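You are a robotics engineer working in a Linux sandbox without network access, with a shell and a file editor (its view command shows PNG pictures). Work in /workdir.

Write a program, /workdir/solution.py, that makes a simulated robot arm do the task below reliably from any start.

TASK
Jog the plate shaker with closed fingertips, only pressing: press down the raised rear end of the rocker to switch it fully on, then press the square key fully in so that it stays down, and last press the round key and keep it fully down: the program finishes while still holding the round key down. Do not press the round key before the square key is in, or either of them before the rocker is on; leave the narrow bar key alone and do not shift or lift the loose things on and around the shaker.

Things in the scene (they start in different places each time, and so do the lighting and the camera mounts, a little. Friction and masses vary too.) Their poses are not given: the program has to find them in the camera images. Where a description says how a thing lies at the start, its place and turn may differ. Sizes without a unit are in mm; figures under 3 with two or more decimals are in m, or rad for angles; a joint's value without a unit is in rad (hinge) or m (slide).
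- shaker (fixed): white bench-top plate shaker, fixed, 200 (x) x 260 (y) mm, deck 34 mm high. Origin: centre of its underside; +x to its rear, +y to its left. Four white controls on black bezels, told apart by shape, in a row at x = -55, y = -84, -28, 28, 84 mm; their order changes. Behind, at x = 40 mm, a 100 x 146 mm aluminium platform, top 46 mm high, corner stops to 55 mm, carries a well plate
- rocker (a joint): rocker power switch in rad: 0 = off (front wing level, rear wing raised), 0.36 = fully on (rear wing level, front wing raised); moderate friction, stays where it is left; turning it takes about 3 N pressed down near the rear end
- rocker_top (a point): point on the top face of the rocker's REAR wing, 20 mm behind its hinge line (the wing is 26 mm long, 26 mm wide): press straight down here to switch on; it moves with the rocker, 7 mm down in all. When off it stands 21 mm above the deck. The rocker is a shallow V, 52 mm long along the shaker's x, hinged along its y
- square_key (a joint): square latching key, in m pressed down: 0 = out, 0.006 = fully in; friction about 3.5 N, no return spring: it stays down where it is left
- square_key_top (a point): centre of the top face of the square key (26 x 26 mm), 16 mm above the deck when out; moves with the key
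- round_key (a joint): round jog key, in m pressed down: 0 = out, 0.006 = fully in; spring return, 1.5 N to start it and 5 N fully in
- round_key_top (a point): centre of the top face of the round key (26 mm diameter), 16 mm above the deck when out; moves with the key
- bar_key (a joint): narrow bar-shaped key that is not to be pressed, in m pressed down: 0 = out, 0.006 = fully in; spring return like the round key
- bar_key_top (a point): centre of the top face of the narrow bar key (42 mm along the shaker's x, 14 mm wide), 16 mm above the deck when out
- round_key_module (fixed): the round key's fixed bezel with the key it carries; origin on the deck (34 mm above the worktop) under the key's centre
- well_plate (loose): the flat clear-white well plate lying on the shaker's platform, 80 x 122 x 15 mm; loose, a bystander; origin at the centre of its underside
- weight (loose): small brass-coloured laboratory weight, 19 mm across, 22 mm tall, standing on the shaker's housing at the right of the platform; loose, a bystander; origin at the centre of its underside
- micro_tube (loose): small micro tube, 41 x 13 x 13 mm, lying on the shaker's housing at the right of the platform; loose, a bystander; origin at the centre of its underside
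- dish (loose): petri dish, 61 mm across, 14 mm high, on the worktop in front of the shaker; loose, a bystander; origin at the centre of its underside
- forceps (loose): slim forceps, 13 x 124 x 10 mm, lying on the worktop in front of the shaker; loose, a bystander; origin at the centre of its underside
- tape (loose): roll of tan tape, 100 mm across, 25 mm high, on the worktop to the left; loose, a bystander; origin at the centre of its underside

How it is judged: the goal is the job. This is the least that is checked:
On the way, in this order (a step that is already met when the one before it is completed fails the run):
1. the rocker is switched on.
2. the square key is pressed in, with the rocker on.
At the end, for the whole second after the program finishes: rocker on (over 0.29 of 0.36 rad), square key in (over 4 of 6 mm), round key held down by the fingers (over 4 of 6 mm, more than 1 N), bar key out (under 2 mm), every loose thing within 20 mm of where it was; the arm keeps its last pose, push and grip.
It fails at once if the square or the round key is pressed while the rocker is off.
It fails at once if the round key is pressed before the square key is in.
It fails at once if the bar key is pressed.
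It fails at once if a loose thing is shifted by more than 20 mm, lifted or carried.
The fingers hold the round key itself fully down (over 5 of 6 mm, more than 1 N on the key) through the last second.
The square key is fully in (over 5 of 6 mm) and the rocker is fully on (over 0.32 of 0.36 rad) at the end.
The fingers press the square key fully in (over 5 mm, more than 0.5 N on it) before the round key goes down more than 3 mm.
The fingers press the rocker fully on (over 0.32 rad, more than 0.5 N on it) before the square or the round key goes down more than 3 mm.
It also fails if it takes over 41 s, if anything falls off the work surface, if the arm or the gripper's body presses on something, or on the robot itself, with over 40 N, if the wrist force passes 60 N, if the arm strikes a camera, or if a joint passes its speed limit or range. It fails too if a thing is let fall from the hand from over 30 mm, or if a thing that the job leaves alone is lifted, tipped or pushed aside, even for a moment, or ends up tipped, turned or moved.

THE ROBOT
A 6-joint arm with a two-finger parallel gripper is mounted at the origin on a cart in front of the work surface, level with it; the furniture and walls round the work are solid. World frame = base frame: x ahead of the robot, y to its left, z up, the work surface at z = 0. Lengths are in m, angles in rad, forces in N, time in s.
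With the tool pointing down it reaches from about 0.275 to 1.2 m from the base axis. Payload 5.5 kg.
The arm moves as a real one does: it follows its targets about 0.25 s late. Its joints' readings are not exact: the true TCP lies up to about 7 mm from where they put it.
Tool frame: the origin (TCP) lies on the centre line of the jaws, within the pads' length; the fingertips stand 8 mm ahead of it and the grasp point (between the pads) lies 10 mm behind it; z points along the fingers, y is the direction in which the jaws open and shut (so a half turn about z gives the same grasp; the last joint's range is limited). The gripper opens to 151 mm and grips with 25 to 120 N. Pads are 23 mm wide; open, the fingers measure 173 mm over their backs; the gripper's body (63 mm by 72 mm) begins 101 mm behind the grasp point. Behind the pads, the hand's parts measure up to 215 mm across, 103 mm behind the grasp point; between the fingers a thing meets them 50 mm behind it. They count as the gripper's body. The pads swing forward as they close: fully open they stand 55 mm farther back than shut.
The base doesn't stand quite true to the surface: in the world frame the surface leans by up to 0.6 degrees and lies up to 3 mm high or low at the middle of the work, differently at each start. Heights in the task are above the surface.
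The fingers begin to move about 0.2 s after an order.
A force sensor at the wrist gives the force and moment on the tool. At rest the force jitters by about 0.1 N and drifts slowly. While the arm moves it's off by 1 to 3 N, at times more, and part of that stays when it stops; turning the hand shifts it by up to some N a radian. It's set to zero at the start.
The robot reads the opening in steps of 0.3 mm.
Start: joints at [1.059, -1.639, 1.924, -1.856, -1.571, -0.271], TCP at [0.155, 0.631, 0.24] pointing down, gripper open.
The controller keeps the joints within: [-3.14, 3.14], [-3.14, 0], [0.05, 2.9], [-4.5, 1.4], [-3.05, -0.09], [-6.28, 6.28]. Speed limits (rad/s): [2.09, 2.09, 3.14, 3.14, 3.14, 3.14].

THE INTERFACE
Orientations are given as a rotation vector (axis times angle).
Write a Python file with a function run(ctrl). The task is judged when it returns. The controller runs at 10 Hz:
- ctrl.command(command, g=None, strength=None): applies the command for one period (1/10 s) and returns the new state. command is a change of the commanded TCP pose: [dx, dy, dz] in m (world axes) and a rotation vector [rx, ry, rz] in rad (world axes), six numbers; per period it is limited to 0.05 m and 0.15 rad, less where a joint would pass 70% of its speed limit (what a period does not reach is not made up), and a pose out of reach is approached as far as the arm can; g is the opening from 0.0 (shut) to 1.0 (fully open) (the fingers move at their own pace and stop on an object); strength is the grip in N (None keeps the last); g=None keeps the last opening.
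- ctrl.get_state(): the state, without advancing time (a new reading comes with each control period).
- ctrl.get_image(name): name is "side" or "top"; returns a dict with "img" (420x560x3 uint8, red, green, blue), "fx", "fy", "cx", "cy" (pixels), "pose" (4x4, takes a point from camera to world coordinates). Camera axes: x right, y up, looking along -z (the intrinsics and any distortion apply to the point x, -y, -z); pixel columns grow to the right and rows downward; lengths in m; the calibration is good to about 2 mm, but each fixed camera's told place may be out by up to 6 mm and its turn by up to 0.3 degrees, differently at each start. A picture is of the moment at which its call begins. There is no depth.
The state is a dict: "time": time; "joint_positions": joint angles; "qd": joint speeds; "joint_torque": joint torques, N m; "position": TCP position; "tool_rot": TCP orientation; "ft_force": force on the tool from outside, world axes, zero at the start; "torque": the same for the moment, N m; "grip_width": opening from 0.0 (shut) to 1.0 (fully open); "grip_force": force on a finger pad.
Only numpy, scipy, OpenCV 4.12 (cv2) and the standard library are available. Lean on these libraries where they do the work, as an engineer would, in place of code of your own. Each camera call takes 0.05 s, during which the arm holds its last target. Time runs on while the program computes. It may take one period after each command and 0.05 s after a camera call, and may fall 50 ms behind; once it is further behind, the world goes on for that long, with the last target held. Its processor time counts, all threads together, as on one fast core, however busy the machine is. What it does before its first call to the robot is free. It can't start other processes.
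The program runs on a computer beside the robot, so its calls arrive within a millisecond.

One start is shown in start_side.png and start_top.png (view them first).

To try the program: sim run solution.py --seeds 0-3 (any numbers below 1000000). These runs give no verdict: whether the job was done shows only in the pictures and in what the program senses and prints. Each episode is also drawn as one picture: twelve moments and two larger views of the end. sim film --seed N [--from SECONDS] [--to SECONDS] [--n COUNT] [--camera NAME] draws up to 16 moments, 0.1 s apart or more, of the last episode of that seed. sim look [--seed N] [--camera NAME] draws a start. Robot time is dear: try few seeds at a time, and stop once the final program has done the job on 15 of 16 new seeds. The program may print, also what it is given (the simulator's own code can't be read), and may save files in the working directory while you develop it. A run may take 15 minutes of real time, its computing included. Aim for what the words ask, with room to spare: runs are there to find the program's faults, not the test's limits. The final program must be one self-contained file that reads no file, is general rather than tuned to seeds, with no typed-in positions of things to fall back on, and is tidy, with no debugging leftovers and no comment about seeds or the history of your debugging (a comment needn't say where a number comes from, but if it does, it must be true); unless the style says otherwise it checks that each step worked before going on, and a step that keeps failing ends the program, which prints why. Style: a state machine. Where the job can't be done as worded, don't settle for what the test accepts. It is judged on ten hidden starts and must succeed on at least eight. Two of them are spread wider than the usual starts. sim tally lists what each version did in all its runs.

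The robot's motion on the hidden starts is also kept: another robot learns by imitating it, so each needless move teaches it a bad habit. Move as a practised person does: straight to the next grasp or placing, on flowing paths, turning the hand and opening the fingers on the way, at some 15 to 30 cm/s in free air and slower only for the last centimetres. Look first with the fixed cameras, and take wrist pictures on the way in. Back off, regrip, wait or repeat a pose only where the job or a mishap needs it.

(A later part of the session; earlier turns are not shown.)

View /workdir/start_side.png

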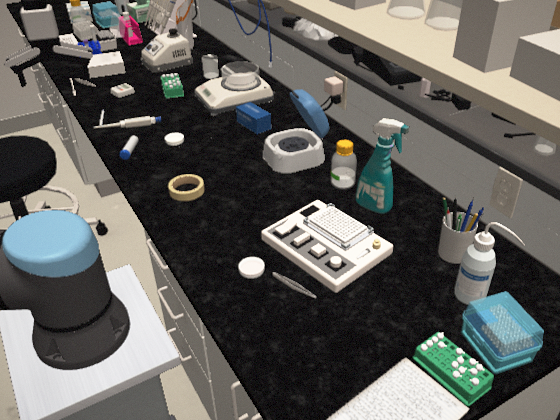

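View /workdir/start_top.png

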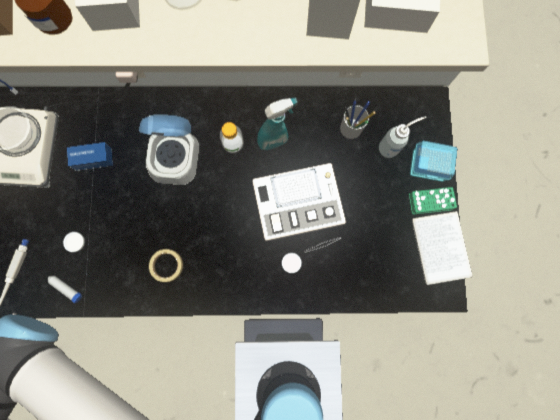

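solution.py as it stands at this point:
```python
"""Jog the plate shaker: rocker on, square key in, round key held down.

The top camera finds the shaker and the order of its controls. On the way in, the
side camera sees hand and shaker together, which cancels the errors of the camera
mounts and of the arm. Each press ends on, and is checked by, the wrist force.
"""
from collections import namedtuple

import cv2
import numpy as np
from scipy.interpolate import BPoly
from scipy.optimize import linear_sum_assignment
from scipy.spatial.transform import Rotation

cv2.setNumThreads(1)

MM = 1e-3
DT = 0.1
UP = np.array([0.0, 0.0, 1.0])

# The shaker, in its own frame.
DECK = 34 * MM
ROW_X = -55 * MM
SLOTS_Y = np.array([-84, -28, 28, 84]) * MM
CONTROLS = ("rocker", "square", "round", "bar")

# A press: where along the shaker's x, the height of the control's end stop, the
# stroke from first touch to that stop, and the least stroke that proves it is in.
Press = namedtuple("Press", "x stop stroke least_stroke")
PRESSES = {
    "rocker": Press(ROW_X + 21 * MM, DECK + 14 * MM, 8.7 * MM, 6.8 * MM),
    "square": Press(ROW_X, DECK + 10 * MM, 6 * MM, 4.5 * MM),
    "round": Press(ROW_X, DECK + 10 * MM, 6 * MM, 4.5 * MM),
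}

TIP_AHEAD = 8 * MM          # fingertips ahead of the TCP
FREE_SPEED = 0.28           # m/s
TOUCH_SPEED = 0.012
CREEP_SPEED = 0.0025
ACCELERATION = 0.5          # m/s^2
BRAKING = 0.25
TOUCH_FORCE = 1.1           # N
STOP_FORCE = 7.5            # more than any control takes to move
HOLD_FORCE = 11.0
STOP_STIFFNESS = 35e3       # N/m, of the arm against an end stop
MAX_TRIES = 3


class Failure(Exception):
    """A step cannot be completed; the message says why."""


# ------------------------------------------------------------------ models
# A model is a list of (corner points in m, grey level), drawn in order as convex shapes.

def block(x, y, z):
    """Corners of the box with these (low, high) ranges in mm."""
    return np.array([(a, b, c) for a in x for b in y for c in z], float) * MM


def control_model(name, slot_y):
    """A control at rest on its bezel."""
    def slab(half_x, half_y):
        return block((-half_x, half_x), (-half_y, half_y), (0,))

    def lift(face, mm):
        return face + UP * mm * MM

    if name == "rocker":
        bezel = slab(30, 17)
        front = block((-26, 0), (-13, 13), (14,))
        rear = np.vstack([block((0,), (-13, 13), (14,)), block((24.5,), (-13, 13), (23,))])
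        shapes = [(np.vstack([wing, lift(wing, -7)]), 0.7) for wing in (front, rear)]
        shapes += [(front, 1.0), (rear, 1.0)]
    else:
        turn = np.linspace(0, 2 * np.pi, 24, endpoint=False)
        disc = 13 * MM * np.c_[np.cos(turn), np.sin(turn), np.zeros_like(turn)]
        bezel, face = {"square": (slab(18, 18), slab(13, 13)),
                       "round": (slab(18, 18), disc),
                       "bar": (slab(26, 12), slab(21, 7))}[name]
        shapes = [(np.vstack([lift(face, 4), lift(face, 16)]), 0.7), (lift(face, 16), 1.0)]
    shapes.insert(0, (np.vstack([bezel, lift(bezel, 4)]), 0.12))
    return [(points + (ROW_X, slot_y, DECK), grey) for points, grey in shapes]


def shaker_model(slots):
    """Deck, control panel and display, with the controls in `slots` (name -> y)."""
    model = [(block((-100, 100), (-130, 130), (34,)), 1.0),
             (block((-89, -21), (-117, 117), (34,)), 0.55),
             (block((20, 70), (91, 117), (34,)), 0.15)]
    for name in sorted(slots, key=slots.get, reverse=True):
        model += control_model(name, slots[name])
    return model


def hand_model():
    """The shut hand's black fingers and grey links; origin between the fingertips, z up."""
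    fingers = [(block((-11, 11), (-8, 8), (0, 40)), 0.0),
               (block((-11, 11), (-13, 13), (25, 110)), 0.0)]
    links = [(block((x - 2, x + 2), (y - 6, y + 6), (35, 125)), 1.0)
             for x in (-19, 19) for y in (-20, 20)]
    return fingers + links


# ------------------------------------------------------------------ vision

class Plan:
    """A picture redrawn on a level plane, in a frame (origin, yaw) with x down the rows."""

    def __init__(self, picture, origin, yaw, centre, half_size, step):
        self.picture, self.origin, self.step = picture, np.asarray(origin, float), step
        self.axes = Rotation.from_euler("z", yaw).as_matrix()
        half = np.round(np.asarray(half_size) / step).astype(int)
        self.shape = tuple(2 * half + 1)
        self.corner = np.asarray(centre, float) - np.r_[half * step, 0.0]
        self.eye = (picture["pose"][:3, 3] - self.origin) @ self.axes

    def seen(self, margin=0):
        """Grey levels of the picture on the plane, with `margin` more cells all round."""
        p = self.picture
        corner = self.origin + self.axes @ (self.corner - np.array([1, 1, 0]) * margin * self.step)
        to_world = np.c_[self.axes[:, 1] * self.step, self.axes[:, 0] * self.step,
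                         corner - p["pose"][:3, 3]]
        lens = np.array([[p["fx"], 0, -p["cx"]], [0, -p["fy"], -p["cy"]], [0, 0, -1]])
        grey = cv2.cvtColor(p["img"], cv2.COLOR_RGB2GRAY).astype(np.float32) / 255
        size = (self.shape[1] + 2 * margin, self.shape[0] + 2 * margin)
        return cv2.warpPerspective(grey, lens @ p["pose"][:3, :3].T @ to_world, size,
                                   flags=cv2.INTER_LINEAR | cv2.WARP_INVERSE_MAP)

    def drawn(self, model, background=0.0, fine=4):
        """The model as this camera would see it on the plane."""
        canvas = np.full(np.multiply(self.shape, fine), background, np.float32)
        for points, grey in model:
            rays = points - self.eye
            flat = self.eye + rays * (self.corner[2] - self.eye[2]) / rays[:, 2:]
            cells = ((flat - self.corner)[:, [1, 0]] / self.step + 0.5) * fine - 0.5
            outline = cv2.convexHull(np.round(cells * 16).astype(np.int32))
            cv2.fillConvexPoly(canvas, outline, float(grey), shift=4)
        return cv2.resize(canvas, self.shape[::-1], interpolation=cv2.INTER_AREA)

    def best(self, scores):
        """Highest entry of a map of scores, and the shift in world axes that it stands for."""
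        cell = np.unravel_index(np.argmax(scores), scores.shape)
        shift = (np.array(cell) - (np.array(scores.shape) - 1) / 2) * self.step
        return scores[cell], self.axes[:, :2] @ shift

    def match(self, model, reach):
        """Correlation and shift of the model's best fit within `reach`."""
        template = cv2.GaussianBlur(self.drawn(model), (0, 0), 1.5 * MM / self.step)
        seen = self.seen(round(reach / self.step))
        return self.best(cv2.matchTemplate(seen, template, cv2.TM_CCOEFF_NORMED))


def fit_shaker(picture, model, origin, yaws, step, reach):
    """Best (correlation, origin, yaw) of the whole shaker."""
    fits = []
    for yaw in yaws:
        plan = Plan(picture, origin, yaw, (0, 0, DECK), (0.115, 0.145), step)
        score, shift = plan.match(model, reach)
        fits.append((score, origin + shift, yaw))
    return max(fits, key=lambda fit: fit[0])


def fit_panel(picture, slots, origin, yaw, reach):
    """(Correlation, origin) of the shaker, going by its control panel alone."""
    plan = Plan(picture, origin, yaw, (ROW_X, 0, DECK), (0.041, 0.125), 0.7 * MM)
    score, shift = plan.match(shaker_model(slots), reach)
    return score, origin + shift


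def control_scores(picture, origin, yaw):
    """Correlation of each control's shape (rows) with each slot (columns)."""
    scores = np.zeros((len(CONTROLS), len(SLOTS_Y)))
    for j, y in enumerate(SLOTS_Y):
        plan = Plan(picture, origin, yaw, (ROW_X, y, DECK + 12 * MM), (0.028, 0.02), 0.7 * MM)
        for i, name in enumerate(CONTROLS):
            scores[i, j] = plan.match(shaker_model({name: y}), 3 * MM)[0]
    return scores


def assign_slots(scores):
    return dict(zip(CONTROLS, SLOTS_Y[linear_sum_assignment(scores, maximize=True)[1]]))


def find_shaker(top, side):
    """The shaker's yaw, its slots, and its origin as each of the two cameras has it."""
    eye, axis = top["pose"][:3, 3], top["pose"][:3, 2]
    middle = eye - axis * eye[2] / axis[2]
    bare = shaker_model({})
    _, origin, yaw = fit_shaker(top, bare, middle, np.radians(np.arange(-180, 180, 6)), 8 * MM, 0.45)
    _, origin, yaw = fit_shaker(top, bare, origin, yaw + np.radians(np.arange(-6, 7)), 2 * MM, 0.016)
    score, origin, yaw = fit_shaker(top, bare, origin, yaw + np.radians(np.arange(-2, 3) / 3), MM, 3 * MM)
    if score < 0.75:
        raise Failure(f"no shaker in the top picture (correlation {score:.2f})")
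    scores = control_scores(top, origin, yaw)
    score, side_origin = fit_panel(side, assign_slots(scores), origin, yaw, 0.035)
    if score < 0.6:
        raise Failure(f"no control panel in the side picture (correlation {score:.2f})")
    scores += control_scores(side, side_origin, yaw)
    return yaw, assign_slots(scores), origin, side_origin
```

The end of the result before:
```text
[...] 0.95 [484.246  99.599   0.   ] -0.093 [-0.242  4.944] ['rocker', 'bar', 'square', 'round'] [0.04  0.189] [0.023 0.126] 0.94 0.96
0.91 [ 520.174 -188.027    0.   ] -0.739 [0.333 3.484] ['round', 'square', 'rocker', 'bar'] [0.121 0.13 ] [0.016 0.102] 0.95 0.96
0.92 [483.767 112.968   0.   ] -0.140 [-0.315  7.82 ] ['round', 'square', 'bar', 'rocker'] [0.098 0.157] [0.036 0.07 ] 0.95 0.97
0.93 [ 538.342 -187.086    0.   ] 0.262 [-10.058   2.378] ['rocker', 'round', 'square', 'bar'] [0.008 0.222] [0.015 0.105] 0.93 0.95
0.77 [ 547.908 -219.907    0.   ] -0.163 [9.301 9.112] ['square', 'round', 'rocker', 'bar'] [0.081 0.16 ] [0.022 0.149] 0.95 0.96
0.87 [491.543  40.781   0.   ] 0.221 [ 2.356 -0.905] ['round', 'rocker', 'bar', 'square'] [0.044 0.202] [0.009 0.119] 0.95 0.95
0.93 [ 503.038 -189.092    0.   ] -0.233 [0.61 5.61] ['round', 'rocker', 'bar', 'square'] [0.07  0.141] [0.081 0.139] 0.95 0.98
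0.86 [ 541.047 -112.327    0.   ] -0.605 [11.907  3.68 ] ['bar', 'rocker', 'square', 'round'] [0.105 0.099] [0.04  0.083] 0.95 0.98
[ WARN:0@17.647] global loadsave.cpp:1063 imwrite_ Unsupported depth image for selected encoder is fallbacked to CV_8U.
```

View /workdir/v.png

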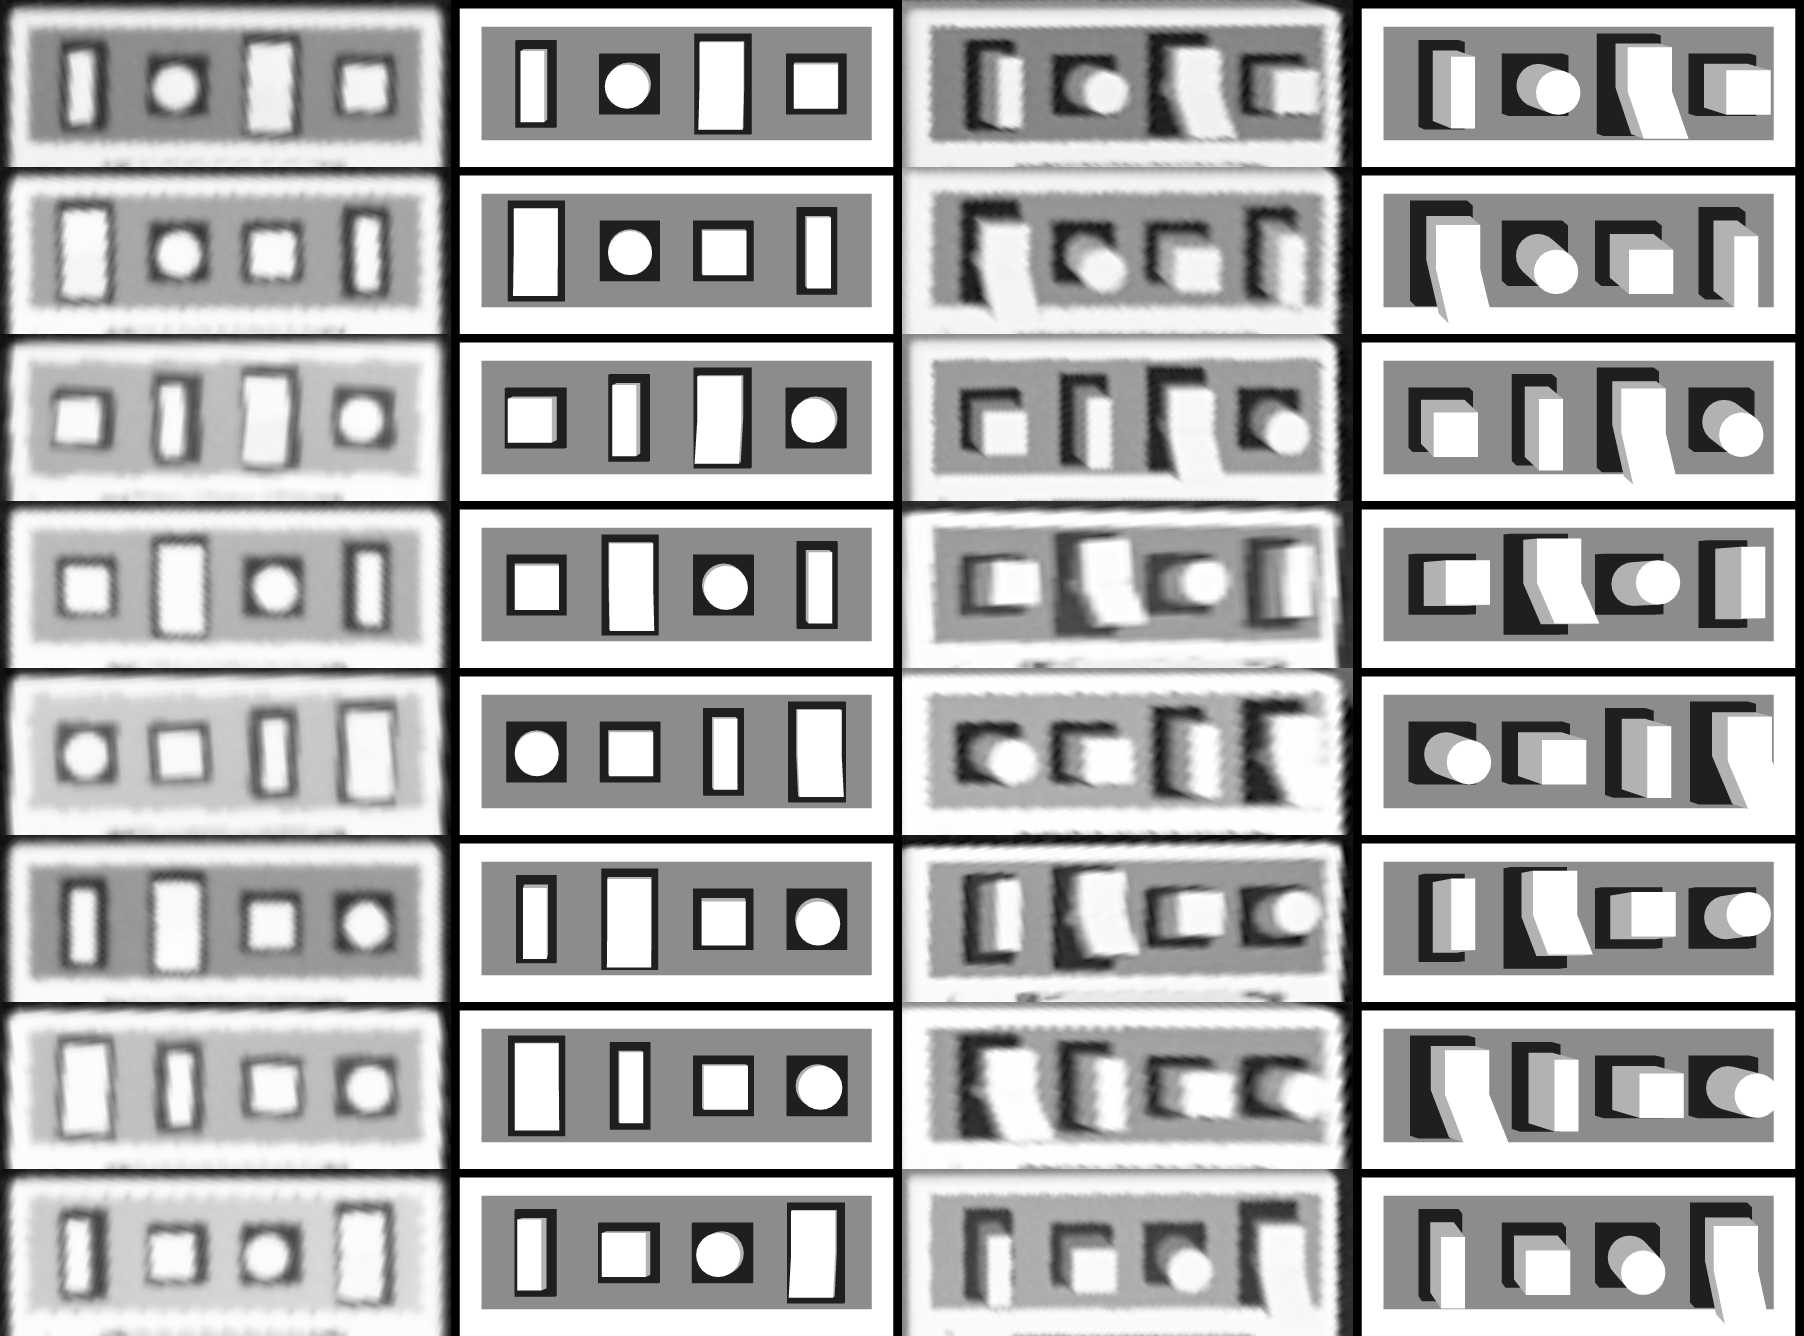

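```bash
cd /workdir; python3 - <<'E'
s=open('solution.py').read()
s=s.replace('''        grey = cv2.cvtColor(p["img"], cv2.COLOR_RGB2GRAY).astype(np.float32) / 255
''','').replace("cv2.warpPerspective(grey,",'cv2.warpPerspective(p["grey"],')
s=s.replace('''class Plan:''','''def take_picture(ctrl, camera):
    picture = ctrl.get_image(camera)
    return dict(picture, grey=cv2.cvtColor(picture["img"], cv2.COLOR_RGB2GRAY).astype(np.float32) / 255)


class Plan:''')
s+='''

def find_hand(picture, empty, tip, yaw):
    """Level shift from where the arm puts the fingertips to where the side camera sees them.

    Each cell votes for the model where black or link grey explains it better than the
    picture without the hand does. Returns None if the hand is not clearly seen.
    """
    return np.zeros(3)


# ------------------------------------------------------------------ motion

class Arm:
    """Sends absolute fingertip targets, fingers shut and pointing down."""

    def __init__(self, ctrl):
        self.ctrl = ctrl
        self.state = ctrl.get_state()
        self.target = self.tip
        self.turn = Rotation.from_rotvec(self.state["tool_rot"])

    @property
    def tip(self):
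        return np.asarray(self.state["position"]) - UP * TIP_AHEAD

    @property
    def yaw(self):
        x_axis = Rotation.from_rotvec(self.state["tool_rot"]).apply([1, 0, 0])
        return np.arctan2(x_axis[1], x_axis[0])

    @property
    def push(self):
        return self.state["ft_force"][2]

    def step(self, target, turn=None):
        turn = self.turn if turn is None else turn
        change = np.r_[target - self.target, (turn * self.turn.inv()).as_rotvec()]
        self.state = self.ctrl.command(change, g=0.0)
        self.target, self.turn = np.array(target), turn

    def lower(self, distance):
        self.step(self.target - UP * distance)


def glide(corners):
    """Yield (point, share of the way) per period along a Bezier curve, ending at touch speed."""
    points = BPoly(np.array(corners)[:, None, :], [0, 1])(np.linspace(0, 1, 300))
    along = np.r_[0, np.cumsum(np.linalg.norm(np.diff(points, axis=0), axis=1))]
    done = speed = 0.0
    while done < along[-1]:
        for _ in range(10):
            stopping = np.sqrt(TOUCH_SPEED ** 2 + 2 * BRAKING * max(along[-1] - done, 0))
            speed = min(FREE_SPEED, speed + ACCELERATION * DT / 10, stopping)
            done += speed * DT / 10
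        yield np.array([np.interp(done, along, axis) for axis in points.T]), min(done / along[-1], 1)


def ease(share):
    share = np.clip(share, 0, 1)
    return share * share * (3 - 2 * share)


# ------------------------------------------------------------------ the job

class Job:
    """State machine: LOOK, APPROACH, then PRESS and HOP for each control, and HOLD."""

    def __init__(self, ctrl):
        self.ctrl = ctrl
        self.arm = Arm(ctrl)
        self.to_do = list(PRESSES)
        self.tries = 0
        self.first_touch = None
        self.sight = None

    def run(self):
        state = self.look
        while state is not None:
            state = state()

    def stop_point(self, name):
        """Where the fingertips stand, by the arm's readings, with this control fully in."""
        local = (PRESSES[name].x, self.slots[name], PRESSES[name].stop)
        return self.origin + Rotation.from_euler("z", self.yaw).apply(local)

    def hover_point(self, name):
        """Where the slow descent starts; higher until a control has been felt."""
        margin = 8 * MM if name == "rocker" else 3 * MM
        return self.stop_point(name) + UP * (PRESSES[name].stroke + margin)

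    def sight_shaker(self):
        """Fix the shaker, in the arm's readings, on the side camera's line of sight.

        How far along that line is settled by the top camera and the nominal height.
        """
        picture = take_picture(self.ctrl, "side")
        shift = find_hand(picture, self.empty_side, self.arm.tip, self.arm.yaw)
        if shift is None:
            return
        self.sight = self.stop_point("rocker") - picture["pose"][:3, 3]
        on_line = self.side_origin - shift
        weighted = self.sight / np.array([5.5, 5.5, 3.5]) ** 2
        self.origin = on_line + self.sight * (weighted @ (self.top_origin - on_line)) / (weighted @ self.sight)

    def look(self):
        self.empty_side = take_picture(self.ctrl, "side")
        top = take_picture(self.ctrl, "top")
        self.yaw, self.slots, self.top_origin, self.side_origin = find_shaker(top, self.empty_side)
        self.origin = self.top_origin
        return self.approach

    def approach(self):
        """One sweep to above the rocker, turning the jaws along the row and correcting the aim."""
        arm = self.arm
        start, start_turn, goal = arm.target, arm.turn, self.hover_point("rocker")
        swing = (self.yaw + np.pi / 2) % np.pi - np.pi / 2 - arm.yaw
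        over = goal + UP * 0.15
        correction = np.zeros(3)
        for point, share in glide([start, (start + over) / 2, over, over, goal]):
            correction += 0.5 * (self.hover_point("rocker") - goal - correction)
            arm.step(point + correction, Rotation.from_rotvec(UP * swing * ease(share / 0.8)) * start_turn)
            if self.sight is None and np.linalg.norm(arm.tip - goal) < 0.085:
                self.sight_shaker()
        return self.press

    def hop(self):
        """An arch from the control just pressed to above the one that is due."""
        start, goal = self.arm.target, self.hover_point(self.to_do[0])
        top = self.origin[2] + DECK + 55 * MM
        for point, _ in glide([start, np.r_[start[:2], top], np.r_[goal[:2], top], goal]):
            self.arm.step(point)
        return self.press

    def descend(self, name):
        """Push down to the end stop, creeping for the last of the stroke.

        Returns the heights of first touch and of the stop (None where there was none).
        """
        arm, stroke = self.arm, PRESSES[name].stroke
        aim = self.stop_point(name)
        free = [arm.push]
        free_height, touch = arm.tip[2], None
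        while arm.target[2] > aim[2] - 12 * MM:
            if touch is not None:
                creep_from = touch - stroke + 1.5 * MM
            else:
                creep_from = -np.inf
            if name != "rocker":
                creep_from = max(creep_from, aim[2] + 1.5 * MM)
            drop = np.clip(arm.target[2] - creep_from, CREEP_SPEED * DT, TOUCH_SPEED * DT)
            arm.step(np.r_[aim[:2], arm.target[2] - drop])
            self.zero = np.median(free)
            force = arm.push - self.zero
            if force < TOUCH_FORCE:
                free.append(arm.push)
                free_height, touch = arm.tip[2], None
            elif touch is None:
                touch = (free_height + arm.tip[2]) / 2
            if force > STOP_FORCE:
                return touch, arm.tip[2]
        return None, None

    def press(self):
        name = self.to_do[0]
        touch, stop = self.descend(name)
        error = stop - self.stop_point(name)[2]
        print(name, "stroke", (touch - stop) / MM, "height error", error / MM)
        if name == "rocker":
            self.origin = self.origin + UP * error
        self.to_do.pop(0)
        return self.hop if self.to_do else self.hold

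    def hold(self):
        """Settle on a firm, steady push on the round key."""
        arm = self.arm
        arm.step(np.r_[arm.target[:2], arm.tip[2] - HOLD_FORCE / STOP_STIFFNESS])
        steady = 0
        for _ in range(30):
            error = HOLD_FORCE - (arm.push - self.zero)
            steady = steady + 1 if abs(error) < 2.5 else 0
            if steady == 3:
                return None
            arm.lower(np.clip(0.15 * error / STOP_STIFFNESS, -0.1 * MM, 0.1 * MM))
        raise Failure("the push on the round key does not settle")


def run(ctrl):
    try:
        Job(ctrl).run()
    except Failure as failure:
        print("Stopped:", failure)
'''
open('solution.py','w').write(s)
E
cat > tail.py <<'E'

_run=run
class Rec:
    def __init__(s,c): s.c=c;s.log=[];s.ims=[];s.job=None
    def get_state(s): return s.c.get_state()
    def get_image(s,n):
        st=s.c.get_state();im=s.c.get_image(n);s.ims.append((n,st,im));return im
    def command(s,*a,**k):
        import sys
        st=s.c.command(*a,**k)
        f=sys._getframe(2)
        s.log.append((f.f_code.co_name,s.job.arm.target+a[0][:3],st))
        if EXTRA and f.f_code.co_name=='hop' and len(s.log)%4==0: s.get_image('side')
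        if EXTRA and f.f_code.co_name=='approach' and st['position'][2]<.125 and len(s.log)%2==0: s.get_image('side')
        return st
def run(ctrl):
    import pickle,time
    r=Rec(ctrl);j=r.job=Job(r)
    try: j.run()
    except Failure as e: print('Stopped:',e)
    finally:
        info={k:v for k,v in vars(j).items() if k in('yaw','slots','top_origin','side_origin','origin')}
        pickle.dump((info,r.log,r.ims),open('/workdir/data/r%d.pkl'%time.time_ns(),'wb'))
        print(np.round(j.top_origin*1e3,1),'yaw %.2f'%j.yaw,np.round((j.origin-j.top_origin)*1e3,1),sorted(j.slots,key=j.slots.get,reverse=True),'final push %.1f'%j.arm.push)
E
(cat solution.py tail.py; echo EXTRA=1) > dev.py; sim run dev.py --seeds 1,3,5,7 2>&1 || sim run dev.py --seeds 1-4
```

```text
seed 1: ran (14.02 s, 0.12 s of it while the program computed)
  peaks (forces smoothed over 0.04 s; joint_speed as a share of its limit): {'wrist_N': 20.44, 'joint_speed': 0.32}
  printed:
    rocker stroke 8.898606722422805 height error 6.872989646241161
    square stroke 6.365889689645354 height error 0.15568898002164128
    round stroke 6.6740027740444585 height error 0.09514531564554923
    [483.6 124.5   0. ] yaw 0.28 [  7.9 -10.1   4.4] ['bar', 'square', 'round', 'rocker'] final push 12.0
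seed 3: ran (15.43 s, 0.08 s of it while the program computed)
  peaks (forces smoothed over 0.04 s; joint_speed as a share of its limit): {'wrist_N': 17.15, 'joint_speed': 0.37}
  printed:
    rocker stroke 8.009636739779564 height error 1.4565557712164638
    square stroke 6.845736753530638 height error -0.3390869037816491
    round stroke 6.837075572336273 height error -0.24702893579723467
    [ 521.6 -212.4    0. ] yaw 0.06 [-0.2 -1.6  0.9] ['round', 'rocker', 'bar', 'square'] final push 9.4
seed 5: ran (14.35 s, 0.1 s of it while the program computed)
  peaks (forces smoothed over 0.04 s; joint_speed as a share of its limit): {'wrist_N': 18.14, 'joint_speed': 0.28}
  printed:
    rocker stroke 8.505411860189174 height error 3.2990843428845547
    square stroke 6.481933248571949 height error -1.1748715345860292
    round stroke 5.865261822917078 height error -1.6837664751623225
    [484.2  99.6   0. ] yaw -0.09 [-1.   3.1  4.7] ['rocker', 'bar', 'square', 'round'] final push 11.2
seed 7: ran (13.41 s, 0.06 s of it while the program computed)
  peaks (forces smoothed over 0.04 s; joint_speed as a share of its limit): {'wrist_N': 15.93, 'joint_speed': 0.34}
  printed:
    rocker stroke 8.810699281518223 height error 3.0161883474250706
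    square stroke 5.680343611023757 height error 0.8804191512450307
    round stroke 6.670343483876947 height error 1.4523148439111941
    [483.8 113.    0. ] yaw -0.14 [-1.5  5.4  5.2] ['round', 'square', 'bar', 'rocker'] final push 10.2
seed 1 drawn, picture: /workdir/pics/film_19_1.png
seed 3 drawn, picture: /workdir/pics/film_19_3.png
seed 5 drawn, picture: /workdir/pics/film_19_5.png
seed 7 drawn, picture: /workdir/pics/film_19_7.png
4 run
```

```bash
cd /workdir; cat > hv.py <<'E'
import pickle,glob,solution as S,numpy as np,cv2
from scipy.spatial.transform import Rotation as R
np.set_printoptions(precision=2,suppress=True,linewidth=170)
def g(p): return dict(p,grey=cv2.cvtColor(p['img'],cv2.COLOR_RGB2GRAY).astype(np.float32)/255)
def load(fs):
    E=[]
    for f in fs:
        info,log,ims=pickle.load(open(f,'rb'))
        V=[]
        for n,st,im in ims[2:]:
            x=R.from_rotvec(st['tool_rot']).apply([1,0,0])
            V.append((g(im),st['position']-[0,0,.008],np.arctan2(x[1],x[0])))
        E.append((info,g(ims[0][2]),V))
    return E
def plan(p,tip,yaw,step=.001):
    ray=R.from_euler('z',-yaw).apply(tip-p['pose'][:3,3])
    c=ray*[1,1,0]*(.06/(-ray[2]-.06))
    return S.Plan(p,tip,yaw,c,abs(c[:2])+.045,step)
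if __name__=='__main__':
    rows=[]
    for info,B,V in load(sorted(glob.glob('data/r*'))):
        r=[]
        for p,tip,yaw in [V[0],V[2],V[-2]]:
            P=plan(p,tip,yaw);P=S.Plan(p,tip,yaw,P.corner+np.r_[np.array(P.shape)*P.step/2,0],(.11,.14),.0008)
            r+=[P.seen(),P.drawn(S.hand_model(),.3)]
        rows.append(np.hstack(r)[::-1,::-1])
    cv2.imwrite('v.png',(np.vstack(rows)**.7*255).astype(np.uint8))
E
python3 hv.py
```

View /workdir/v.png

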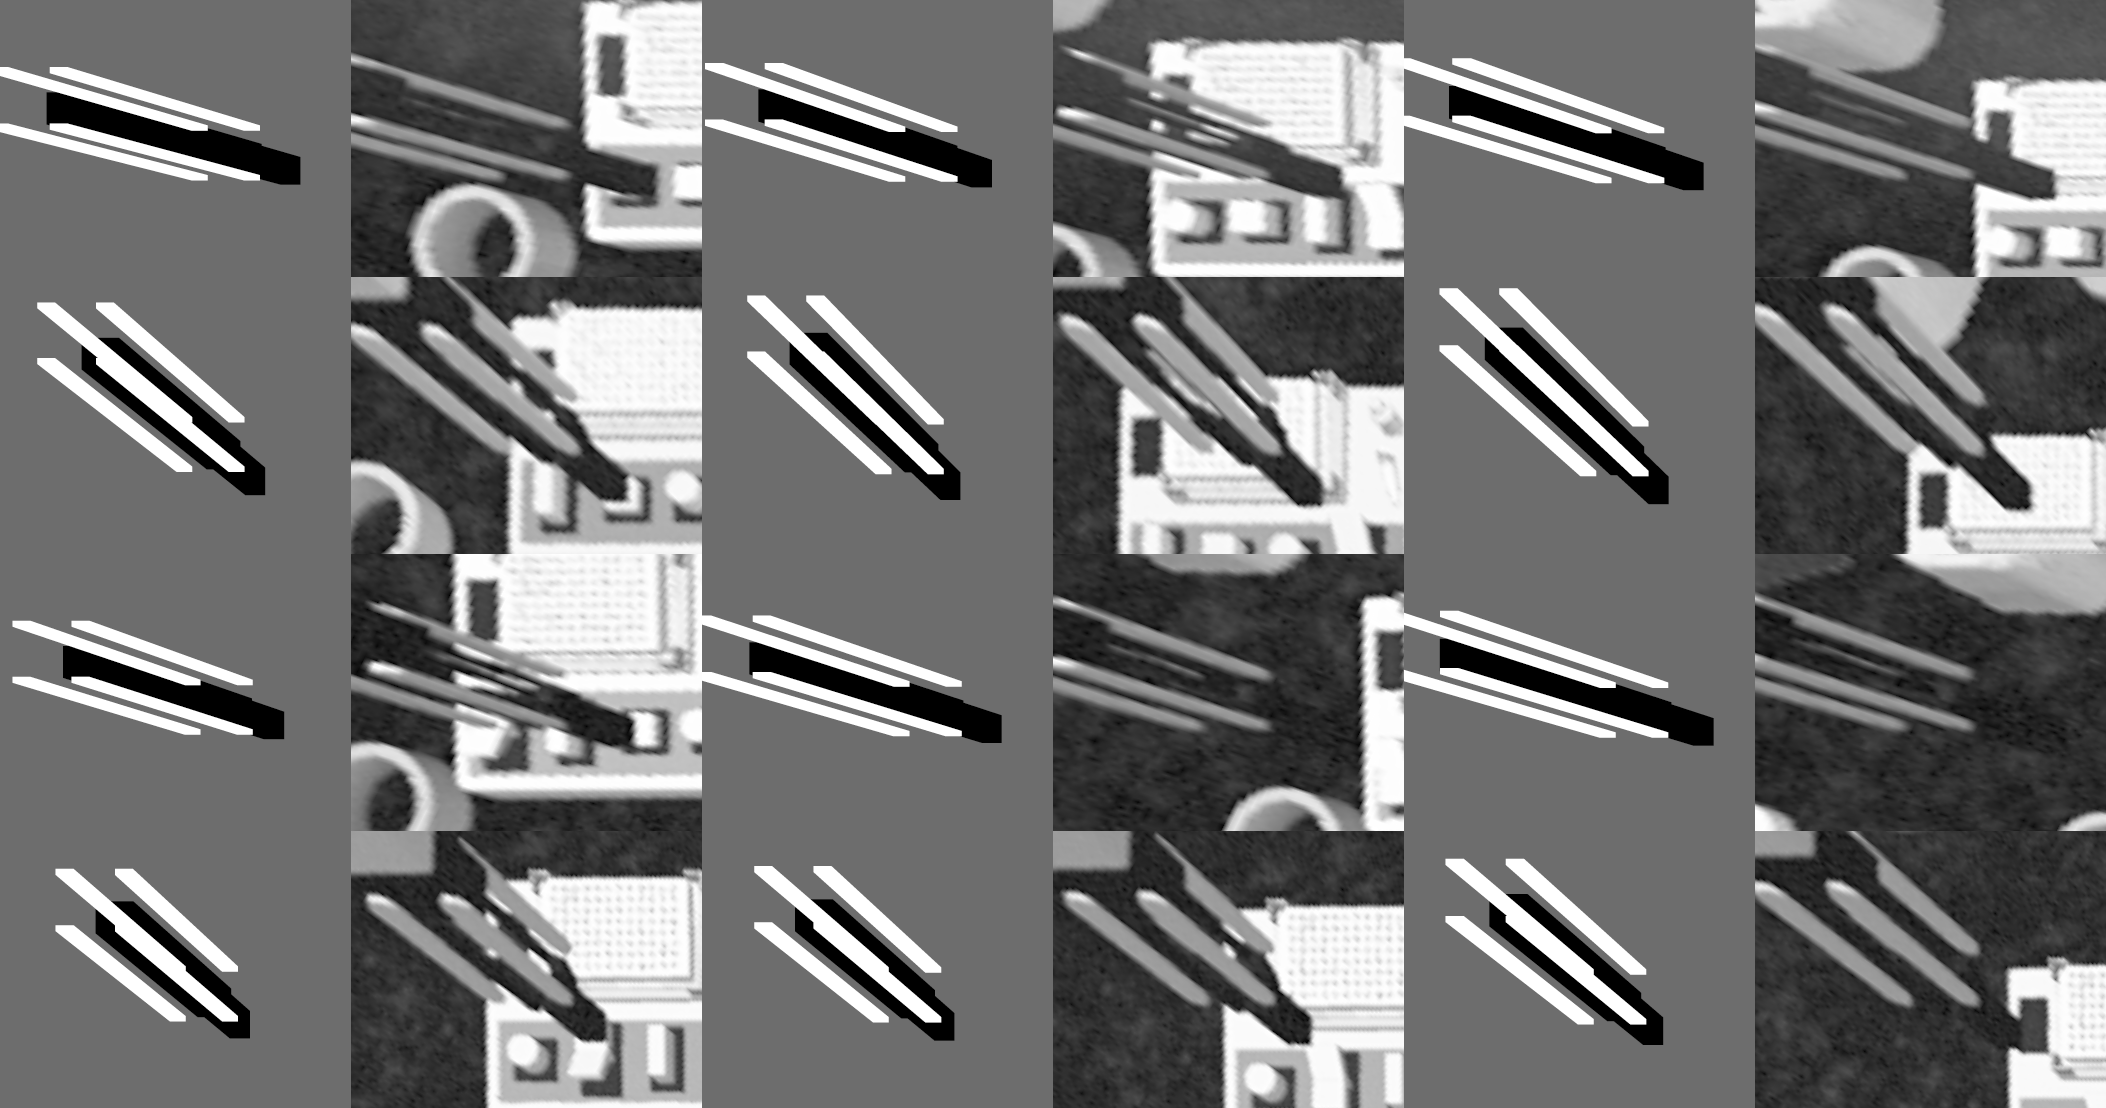

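```bash
cd /workdir; cat > hf.py <<'E'
from hv import *
from scipy.optimize import least_squares
E=load(sorted(glob.glob('data/r*')))
def model(q,eye):
    ax,ay,h1,bx,by,lx,ly,tx,ty,z0,z1=q
    b=S.block
    m=[(b((-ax,ax),(-ay,ay),(0,h1)),0.),(b((-bx,bx),(-by,by),(h1,h1+25)),0.),(b((-bx,bx),(-by,by),(h1,z1)),0.)][:]
    m+=[(np.vstack([b((x-tx,x+tx),(y-ty,y+ty),(z0+4,z1-4)),b((x-tx,x+tx),(y-ty/2,y+ty/2),(z0,z1))]),1.) for x in(-lx,lx) for y in(-ly,ly)]
    return sorted(m,key=lambda s:-np.linalg.norm(s[0].mean(0)[:2]-eye[:2]))
items=[]
for e,(info,B,V) in enumerate(E):
    for p,tip,yaw in [V[0],V[2],V[-3],V[-2]]:
        P=plan(p,tip,yaw);c=(P.corner+np.r_[np.array(P.shape)*P.step/2,0])*1.5
        P=S.Plan(p,tip,yaw,c,abs(c[:2])+.04,.0012);Q=S.Plan(B,tip,yaw,c,abs(c[:2])+.04,.0012)
        items.append((e,P,P.seen(),Q.seen()))
def comp(x,it):
    e,P,I,Bg=it;sx,sy,dk,gr=x[11+4*e:15+4*e]
    sh=np.array([sx,sy,0])@P.axes*1e-3
    m=[(p+sh,g) for p,g in model(x[:11],P.eye)]
    bl=lambda a:cv2.GaussianBlur(a,(0,0),1.2)
    a=bl(P.drawn([(p,1) for p,g in m]));l=bl(P.drawn(m))
    return Bg*(1-a)+(a-l)*dk/100+l*gr/100
def res(x): return np.concatenate([(comp(x,it)-it[2])[::2,::2].ravel() for it in items])
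def jac(x):
    J=[]
    for k in range(len(x)):
        d=np.zeros(len(x));d[k]=.6
        J.append(np.concatenate([((comp(x+d,it)-comp(x-d,it))/1.2 if k<11 or (k-11)//4==it[0] else it[2]*0)[::2,::2].ravel() for it in items]))
    return np.array(J).T
x=np.r_[11,7,30,11,12,19,24,2,6,50,150,[0,0,8,45]*len(E)].astype(float)
r=least_squares(res,x,jac,loss='soft_l1',f_scale=.08,max_nfev=25);x=r.x
print(x[:11]);print(x[11:].reshape(-1,4))
t=[cv2.resize(np.hstack([it[2],comp(x,it)]),(520,270)) for it in items]
cv2.imwrite('v.png',(np.vstack([np.hstack(t[i:i+4]) for i in range(0,16,4)]).clip(0,1)**.7*255).astype(np.uint8))
E
time python3 hf.py
```

View /workdir/v.png

```text
[ 11.75   9.25  39.7   12.59  17.94  18.84  24.5    2.23   7.77  58.48 153.46]
[[-6.86  2.07 12.59 47.72]
 [-2.49 -9.23  9.02 55.29]
 [-4.11  2.27  7.71 46.81]
 [-2.58 -3.28  8.93 49.69]]

real	1m38.983s
user	1m35.215s
sys	0m22.953s
```

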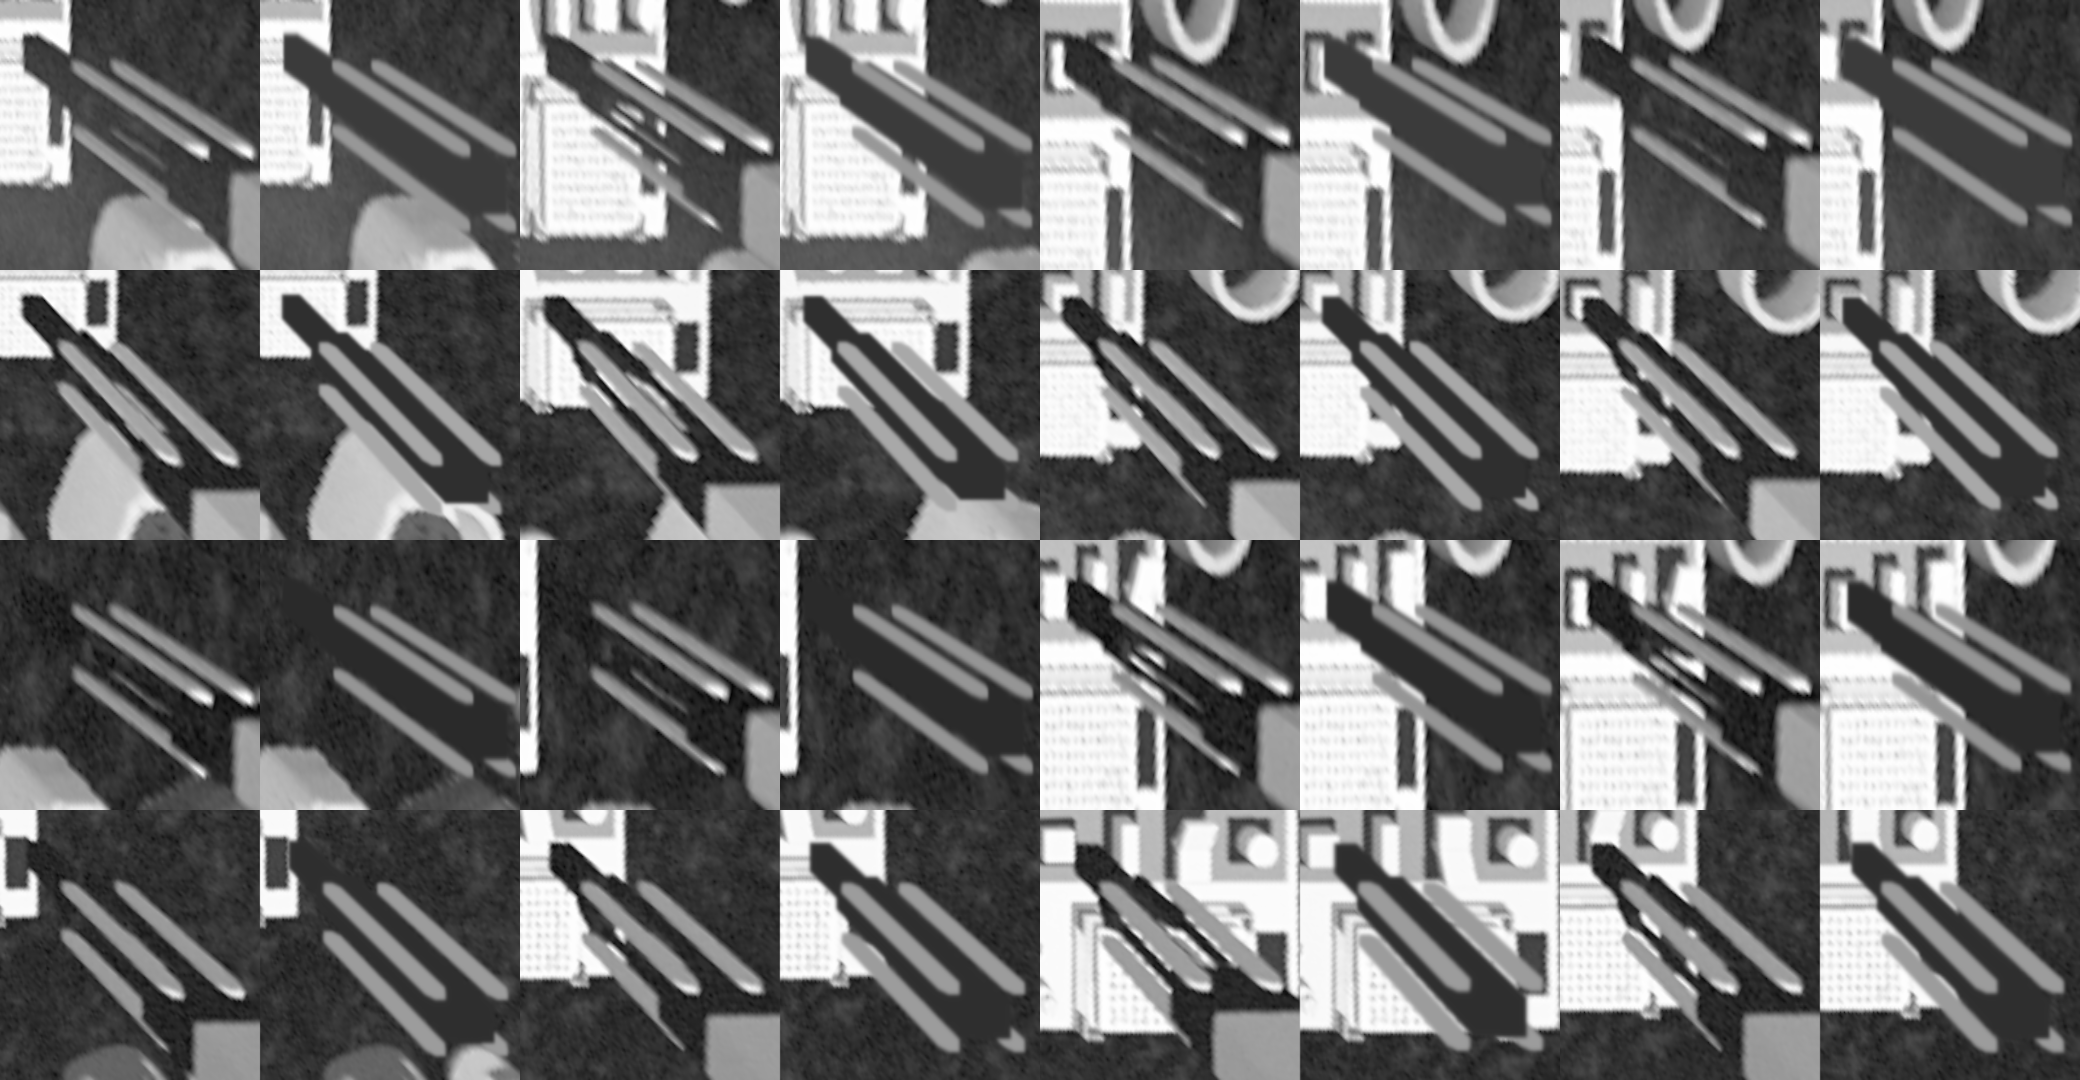

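```bash
cd /workdir; python3 - <<'E'
s=open('solution.py').read()
a=s.index('def hand_model');b=s.index('# ------------------------------------------------------------------ vision')
s=s[:a]+'''def hand_model(eye):
    """The shut hand seen from `eye`: black fingers (0) and four grey links (1).

    The origin is between the fingertips, with z up and y along the jaws' travel.
    """
    model = [(block((-11.5, 11.5), (-9, 9), (0, 40)), 0.0),
             (block((-12.5, 12.5), (-18, 18), (40, 153)), 0.0)]
    link = np.vstack([block((-2.2, 2.2), (-7.8, 7.8), (62.5, 149.5)),
                      block((-2.2, 2.2), (-3.9, 3.9), (58.5, 153.5))])
    model += [(link + np.array([x, y, 0]) * MM, 1.0) for x in (-19, 19) for y in (-24.5, 24.5)]
    return sorted(model, key=lambda shape: -np.linalg.norm((shape[0].mean(axis=0) - eye)[:2]))


'''+s[b:]
s=s.replace('''    return np.zeros(3)
''','''    black, link_grey, step, margin = 0.09, 0.5, MM, 28
    eye = Rotation.from_euler("z", -yaw).apply(picture["pose"][:3, 3] - tip)
    hand_top = 160 * MM
    centre = -eye * (1, 1, 0) * hand_top / (eye[2] - hand_top) / 2
    window = (tip, yaw, centre, np.abs(centre[:2]) + 0.035, step)
    plan = Plan(picture, *window)
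    now, before = plan.seen(margin), Plan(empty, *window).seen(margin)
    model = hand_model(eye)
    links = plan.drawn(model, fine=3)
    fingers = plan.drawn([(points, 1 - grey) for points, grey in model], fine=3)

    def misfit(expected):
        return np.minimum(np.abs(now - expected), 0.4) ** 2

    votes = sum(cv2.matchTemplate(misfit(before) - misfit(grey), mask, cv2.TM_CCORR)
                for grey, mask in ((black, fingers), (link_grey, links)))
    score, shift = plan.best(votes)
    clear = score / links.sum() > 0.03 and np.linalg.norm(shift) < (margin - 2) * step
    return shift if clear else None
''')
open('solution.py','w').write(s)
E
cat > ht.py <<'E'
from hv import *
import time
o=S.Plan.best
def best(s,sc):
    r=o(s,sc);s0[0]=r[0];return r
s0=[0];S.Plan.best=best
for info,B,V in load(sorted(glob.glob('data/r*'))):
    print()
    for p,tip,yaw in V[:5]+V[-2:]:
        t=time.process_time();r=S.find_hand(p,B,tip,yaw);t=time.process_time()-t;sc=s0[0]
        out=[S.find_hand(dict(p,grey=(p['grey']*k).clip(0,1)),dict(B,grey=(B['grey']*k).clip(0,1)),tip,yaw) for k in(.7,1.4)]
        print('%.0f'%(tip[2]*1e3),r*1e3,'%.0f %.3f'%(sc,t),[None if q is None else (q*1e3)[:2] for q in out],S.find_hand(B,B,tip,yaw))
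E
python3 ht.py
```

```text

141 [-6.66  2.95  0.  ] 639 0.072 [array([-6.66,  2.95]), array([-6.66,  2.95])] None
106 [-7.78  2.1   0.  ] 857 0.053 [array([-7.92,  1.11]), array([-6.51,  3.94])] None
84 [-7.78  2.1   0.  ] 936 0.053 [array([-7.78,  2.1 ]), array([-7.64,  3.09])] None
62 [-7.64  3.1   0.  ] 973 0.053 [array([-7.78,  2.11]), array([-7.64,  3.1 ])] None
82 [-7.78  2.1   0.  ] 872 0.052 [array([-7.78,  2.1 ]), array([-7.78,  2.1 ])] None
69 [-7.78  2.11  0.  ] 707 0.055 [array([-7.78,  2.11]), array([-7.78,  2.11])] None
73 [-7.78  2.1   0.  ] 550 0.056 [None, array([-7.78,  2.1 ])] None

133 [ -3.01 -11.27   0.  ] 1396 0.058 [array([ -2.32, -10.03]), array([ -3.28, -10.31])] None
111 [ -2.33 -10.03   0.  ] 1525 0.049 [array([ -2.33, -10.03]), array([ -3.29, -10.31])] None
86 [ -3.29 -10.31   0.  ] 1309 0.050 [array([ -3.29, -10.31]), array([-2.6 , -9.07])] None
70 [ -3.29 -10.3    0.  ] 1251 0.052 [array([ -3.29, -10.3 ]), array([-2.6 , -9.07])] None
52 [-2.6  -9.07  0.  ] 1247 0.054 [array([ -3.29, -10.31]), array([-2.88, -8.11])] None
52 [ -2.33 -10.03   0.  ] 1161 0.058 [array([ -2.33, -10.03]), array([ -2.33, -10.03])] None
78 [ -2.32 -10.03   0.  ] 1201 0.060 [array([ -3.01, -11.27]), array([ -2.32, -10.03])] None

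137 [-3.71  3.35  0.  ] 579 0.061 [None, array([-4.98,  0.45])] None
103 [-4.89  1.46  0.  ] 564 0.059 [None, array([-4.89,  1.46])] None
81 [-4.79  2.46  0.  ] 561 0.057 [None, array([-4.79,  2.46])] None
53 [-4.79  2.46  0.  ] 652 0.053 [array([-4.7 ,  3.45]), array([-4.7 ,  3.45])] None
69 [-4.79  2.46  0.  ] 622 0.052 [None, array([-4.79,  2.46])] None
51 [-4.79  2.46  0.  ] 924 0.053 [array([-4.79,  2.46]), array([-4.7 ,  3.45])] None
78 [-4.79  2.46  0.  ] 943 0.052 [array([-4.89,  1.46]), array([-4.79,  2.46])] None

135 [-3.7  -5.22  0.  ] 774 0.057 [None, array([-4.58, -7.28])] None
102 [-3.7  -5.22  0.  ] 851 0.054 [array([-3.7 , -5.22]), array([-2.76, -4.17])] None
79 [-2.76 -4.17  0.  ] 913 0.054 [array([-2.76, -4.17]), array([-2.76, -4.17])] None
49 [-2.82 -3.17  0.  ] 944 0.050 [array([-2.82, -3.17]), array([-2.82, -3.17])] None
65 [-2.82 -3.17  0.  ] 956 0.051 [array([-2.76, -4.17]), array([-2.82, -3.17])] None
78 [-2.76 -4.17  0.  ] 943 0.051 [array([-2.76, -4.17]), array([-1.82, -3.11])] None
69 [-2.76 -4.17  0.  ] 872 0.051 [array([-2.76, -4.17]), array([-2.76, -4.17])] None
```

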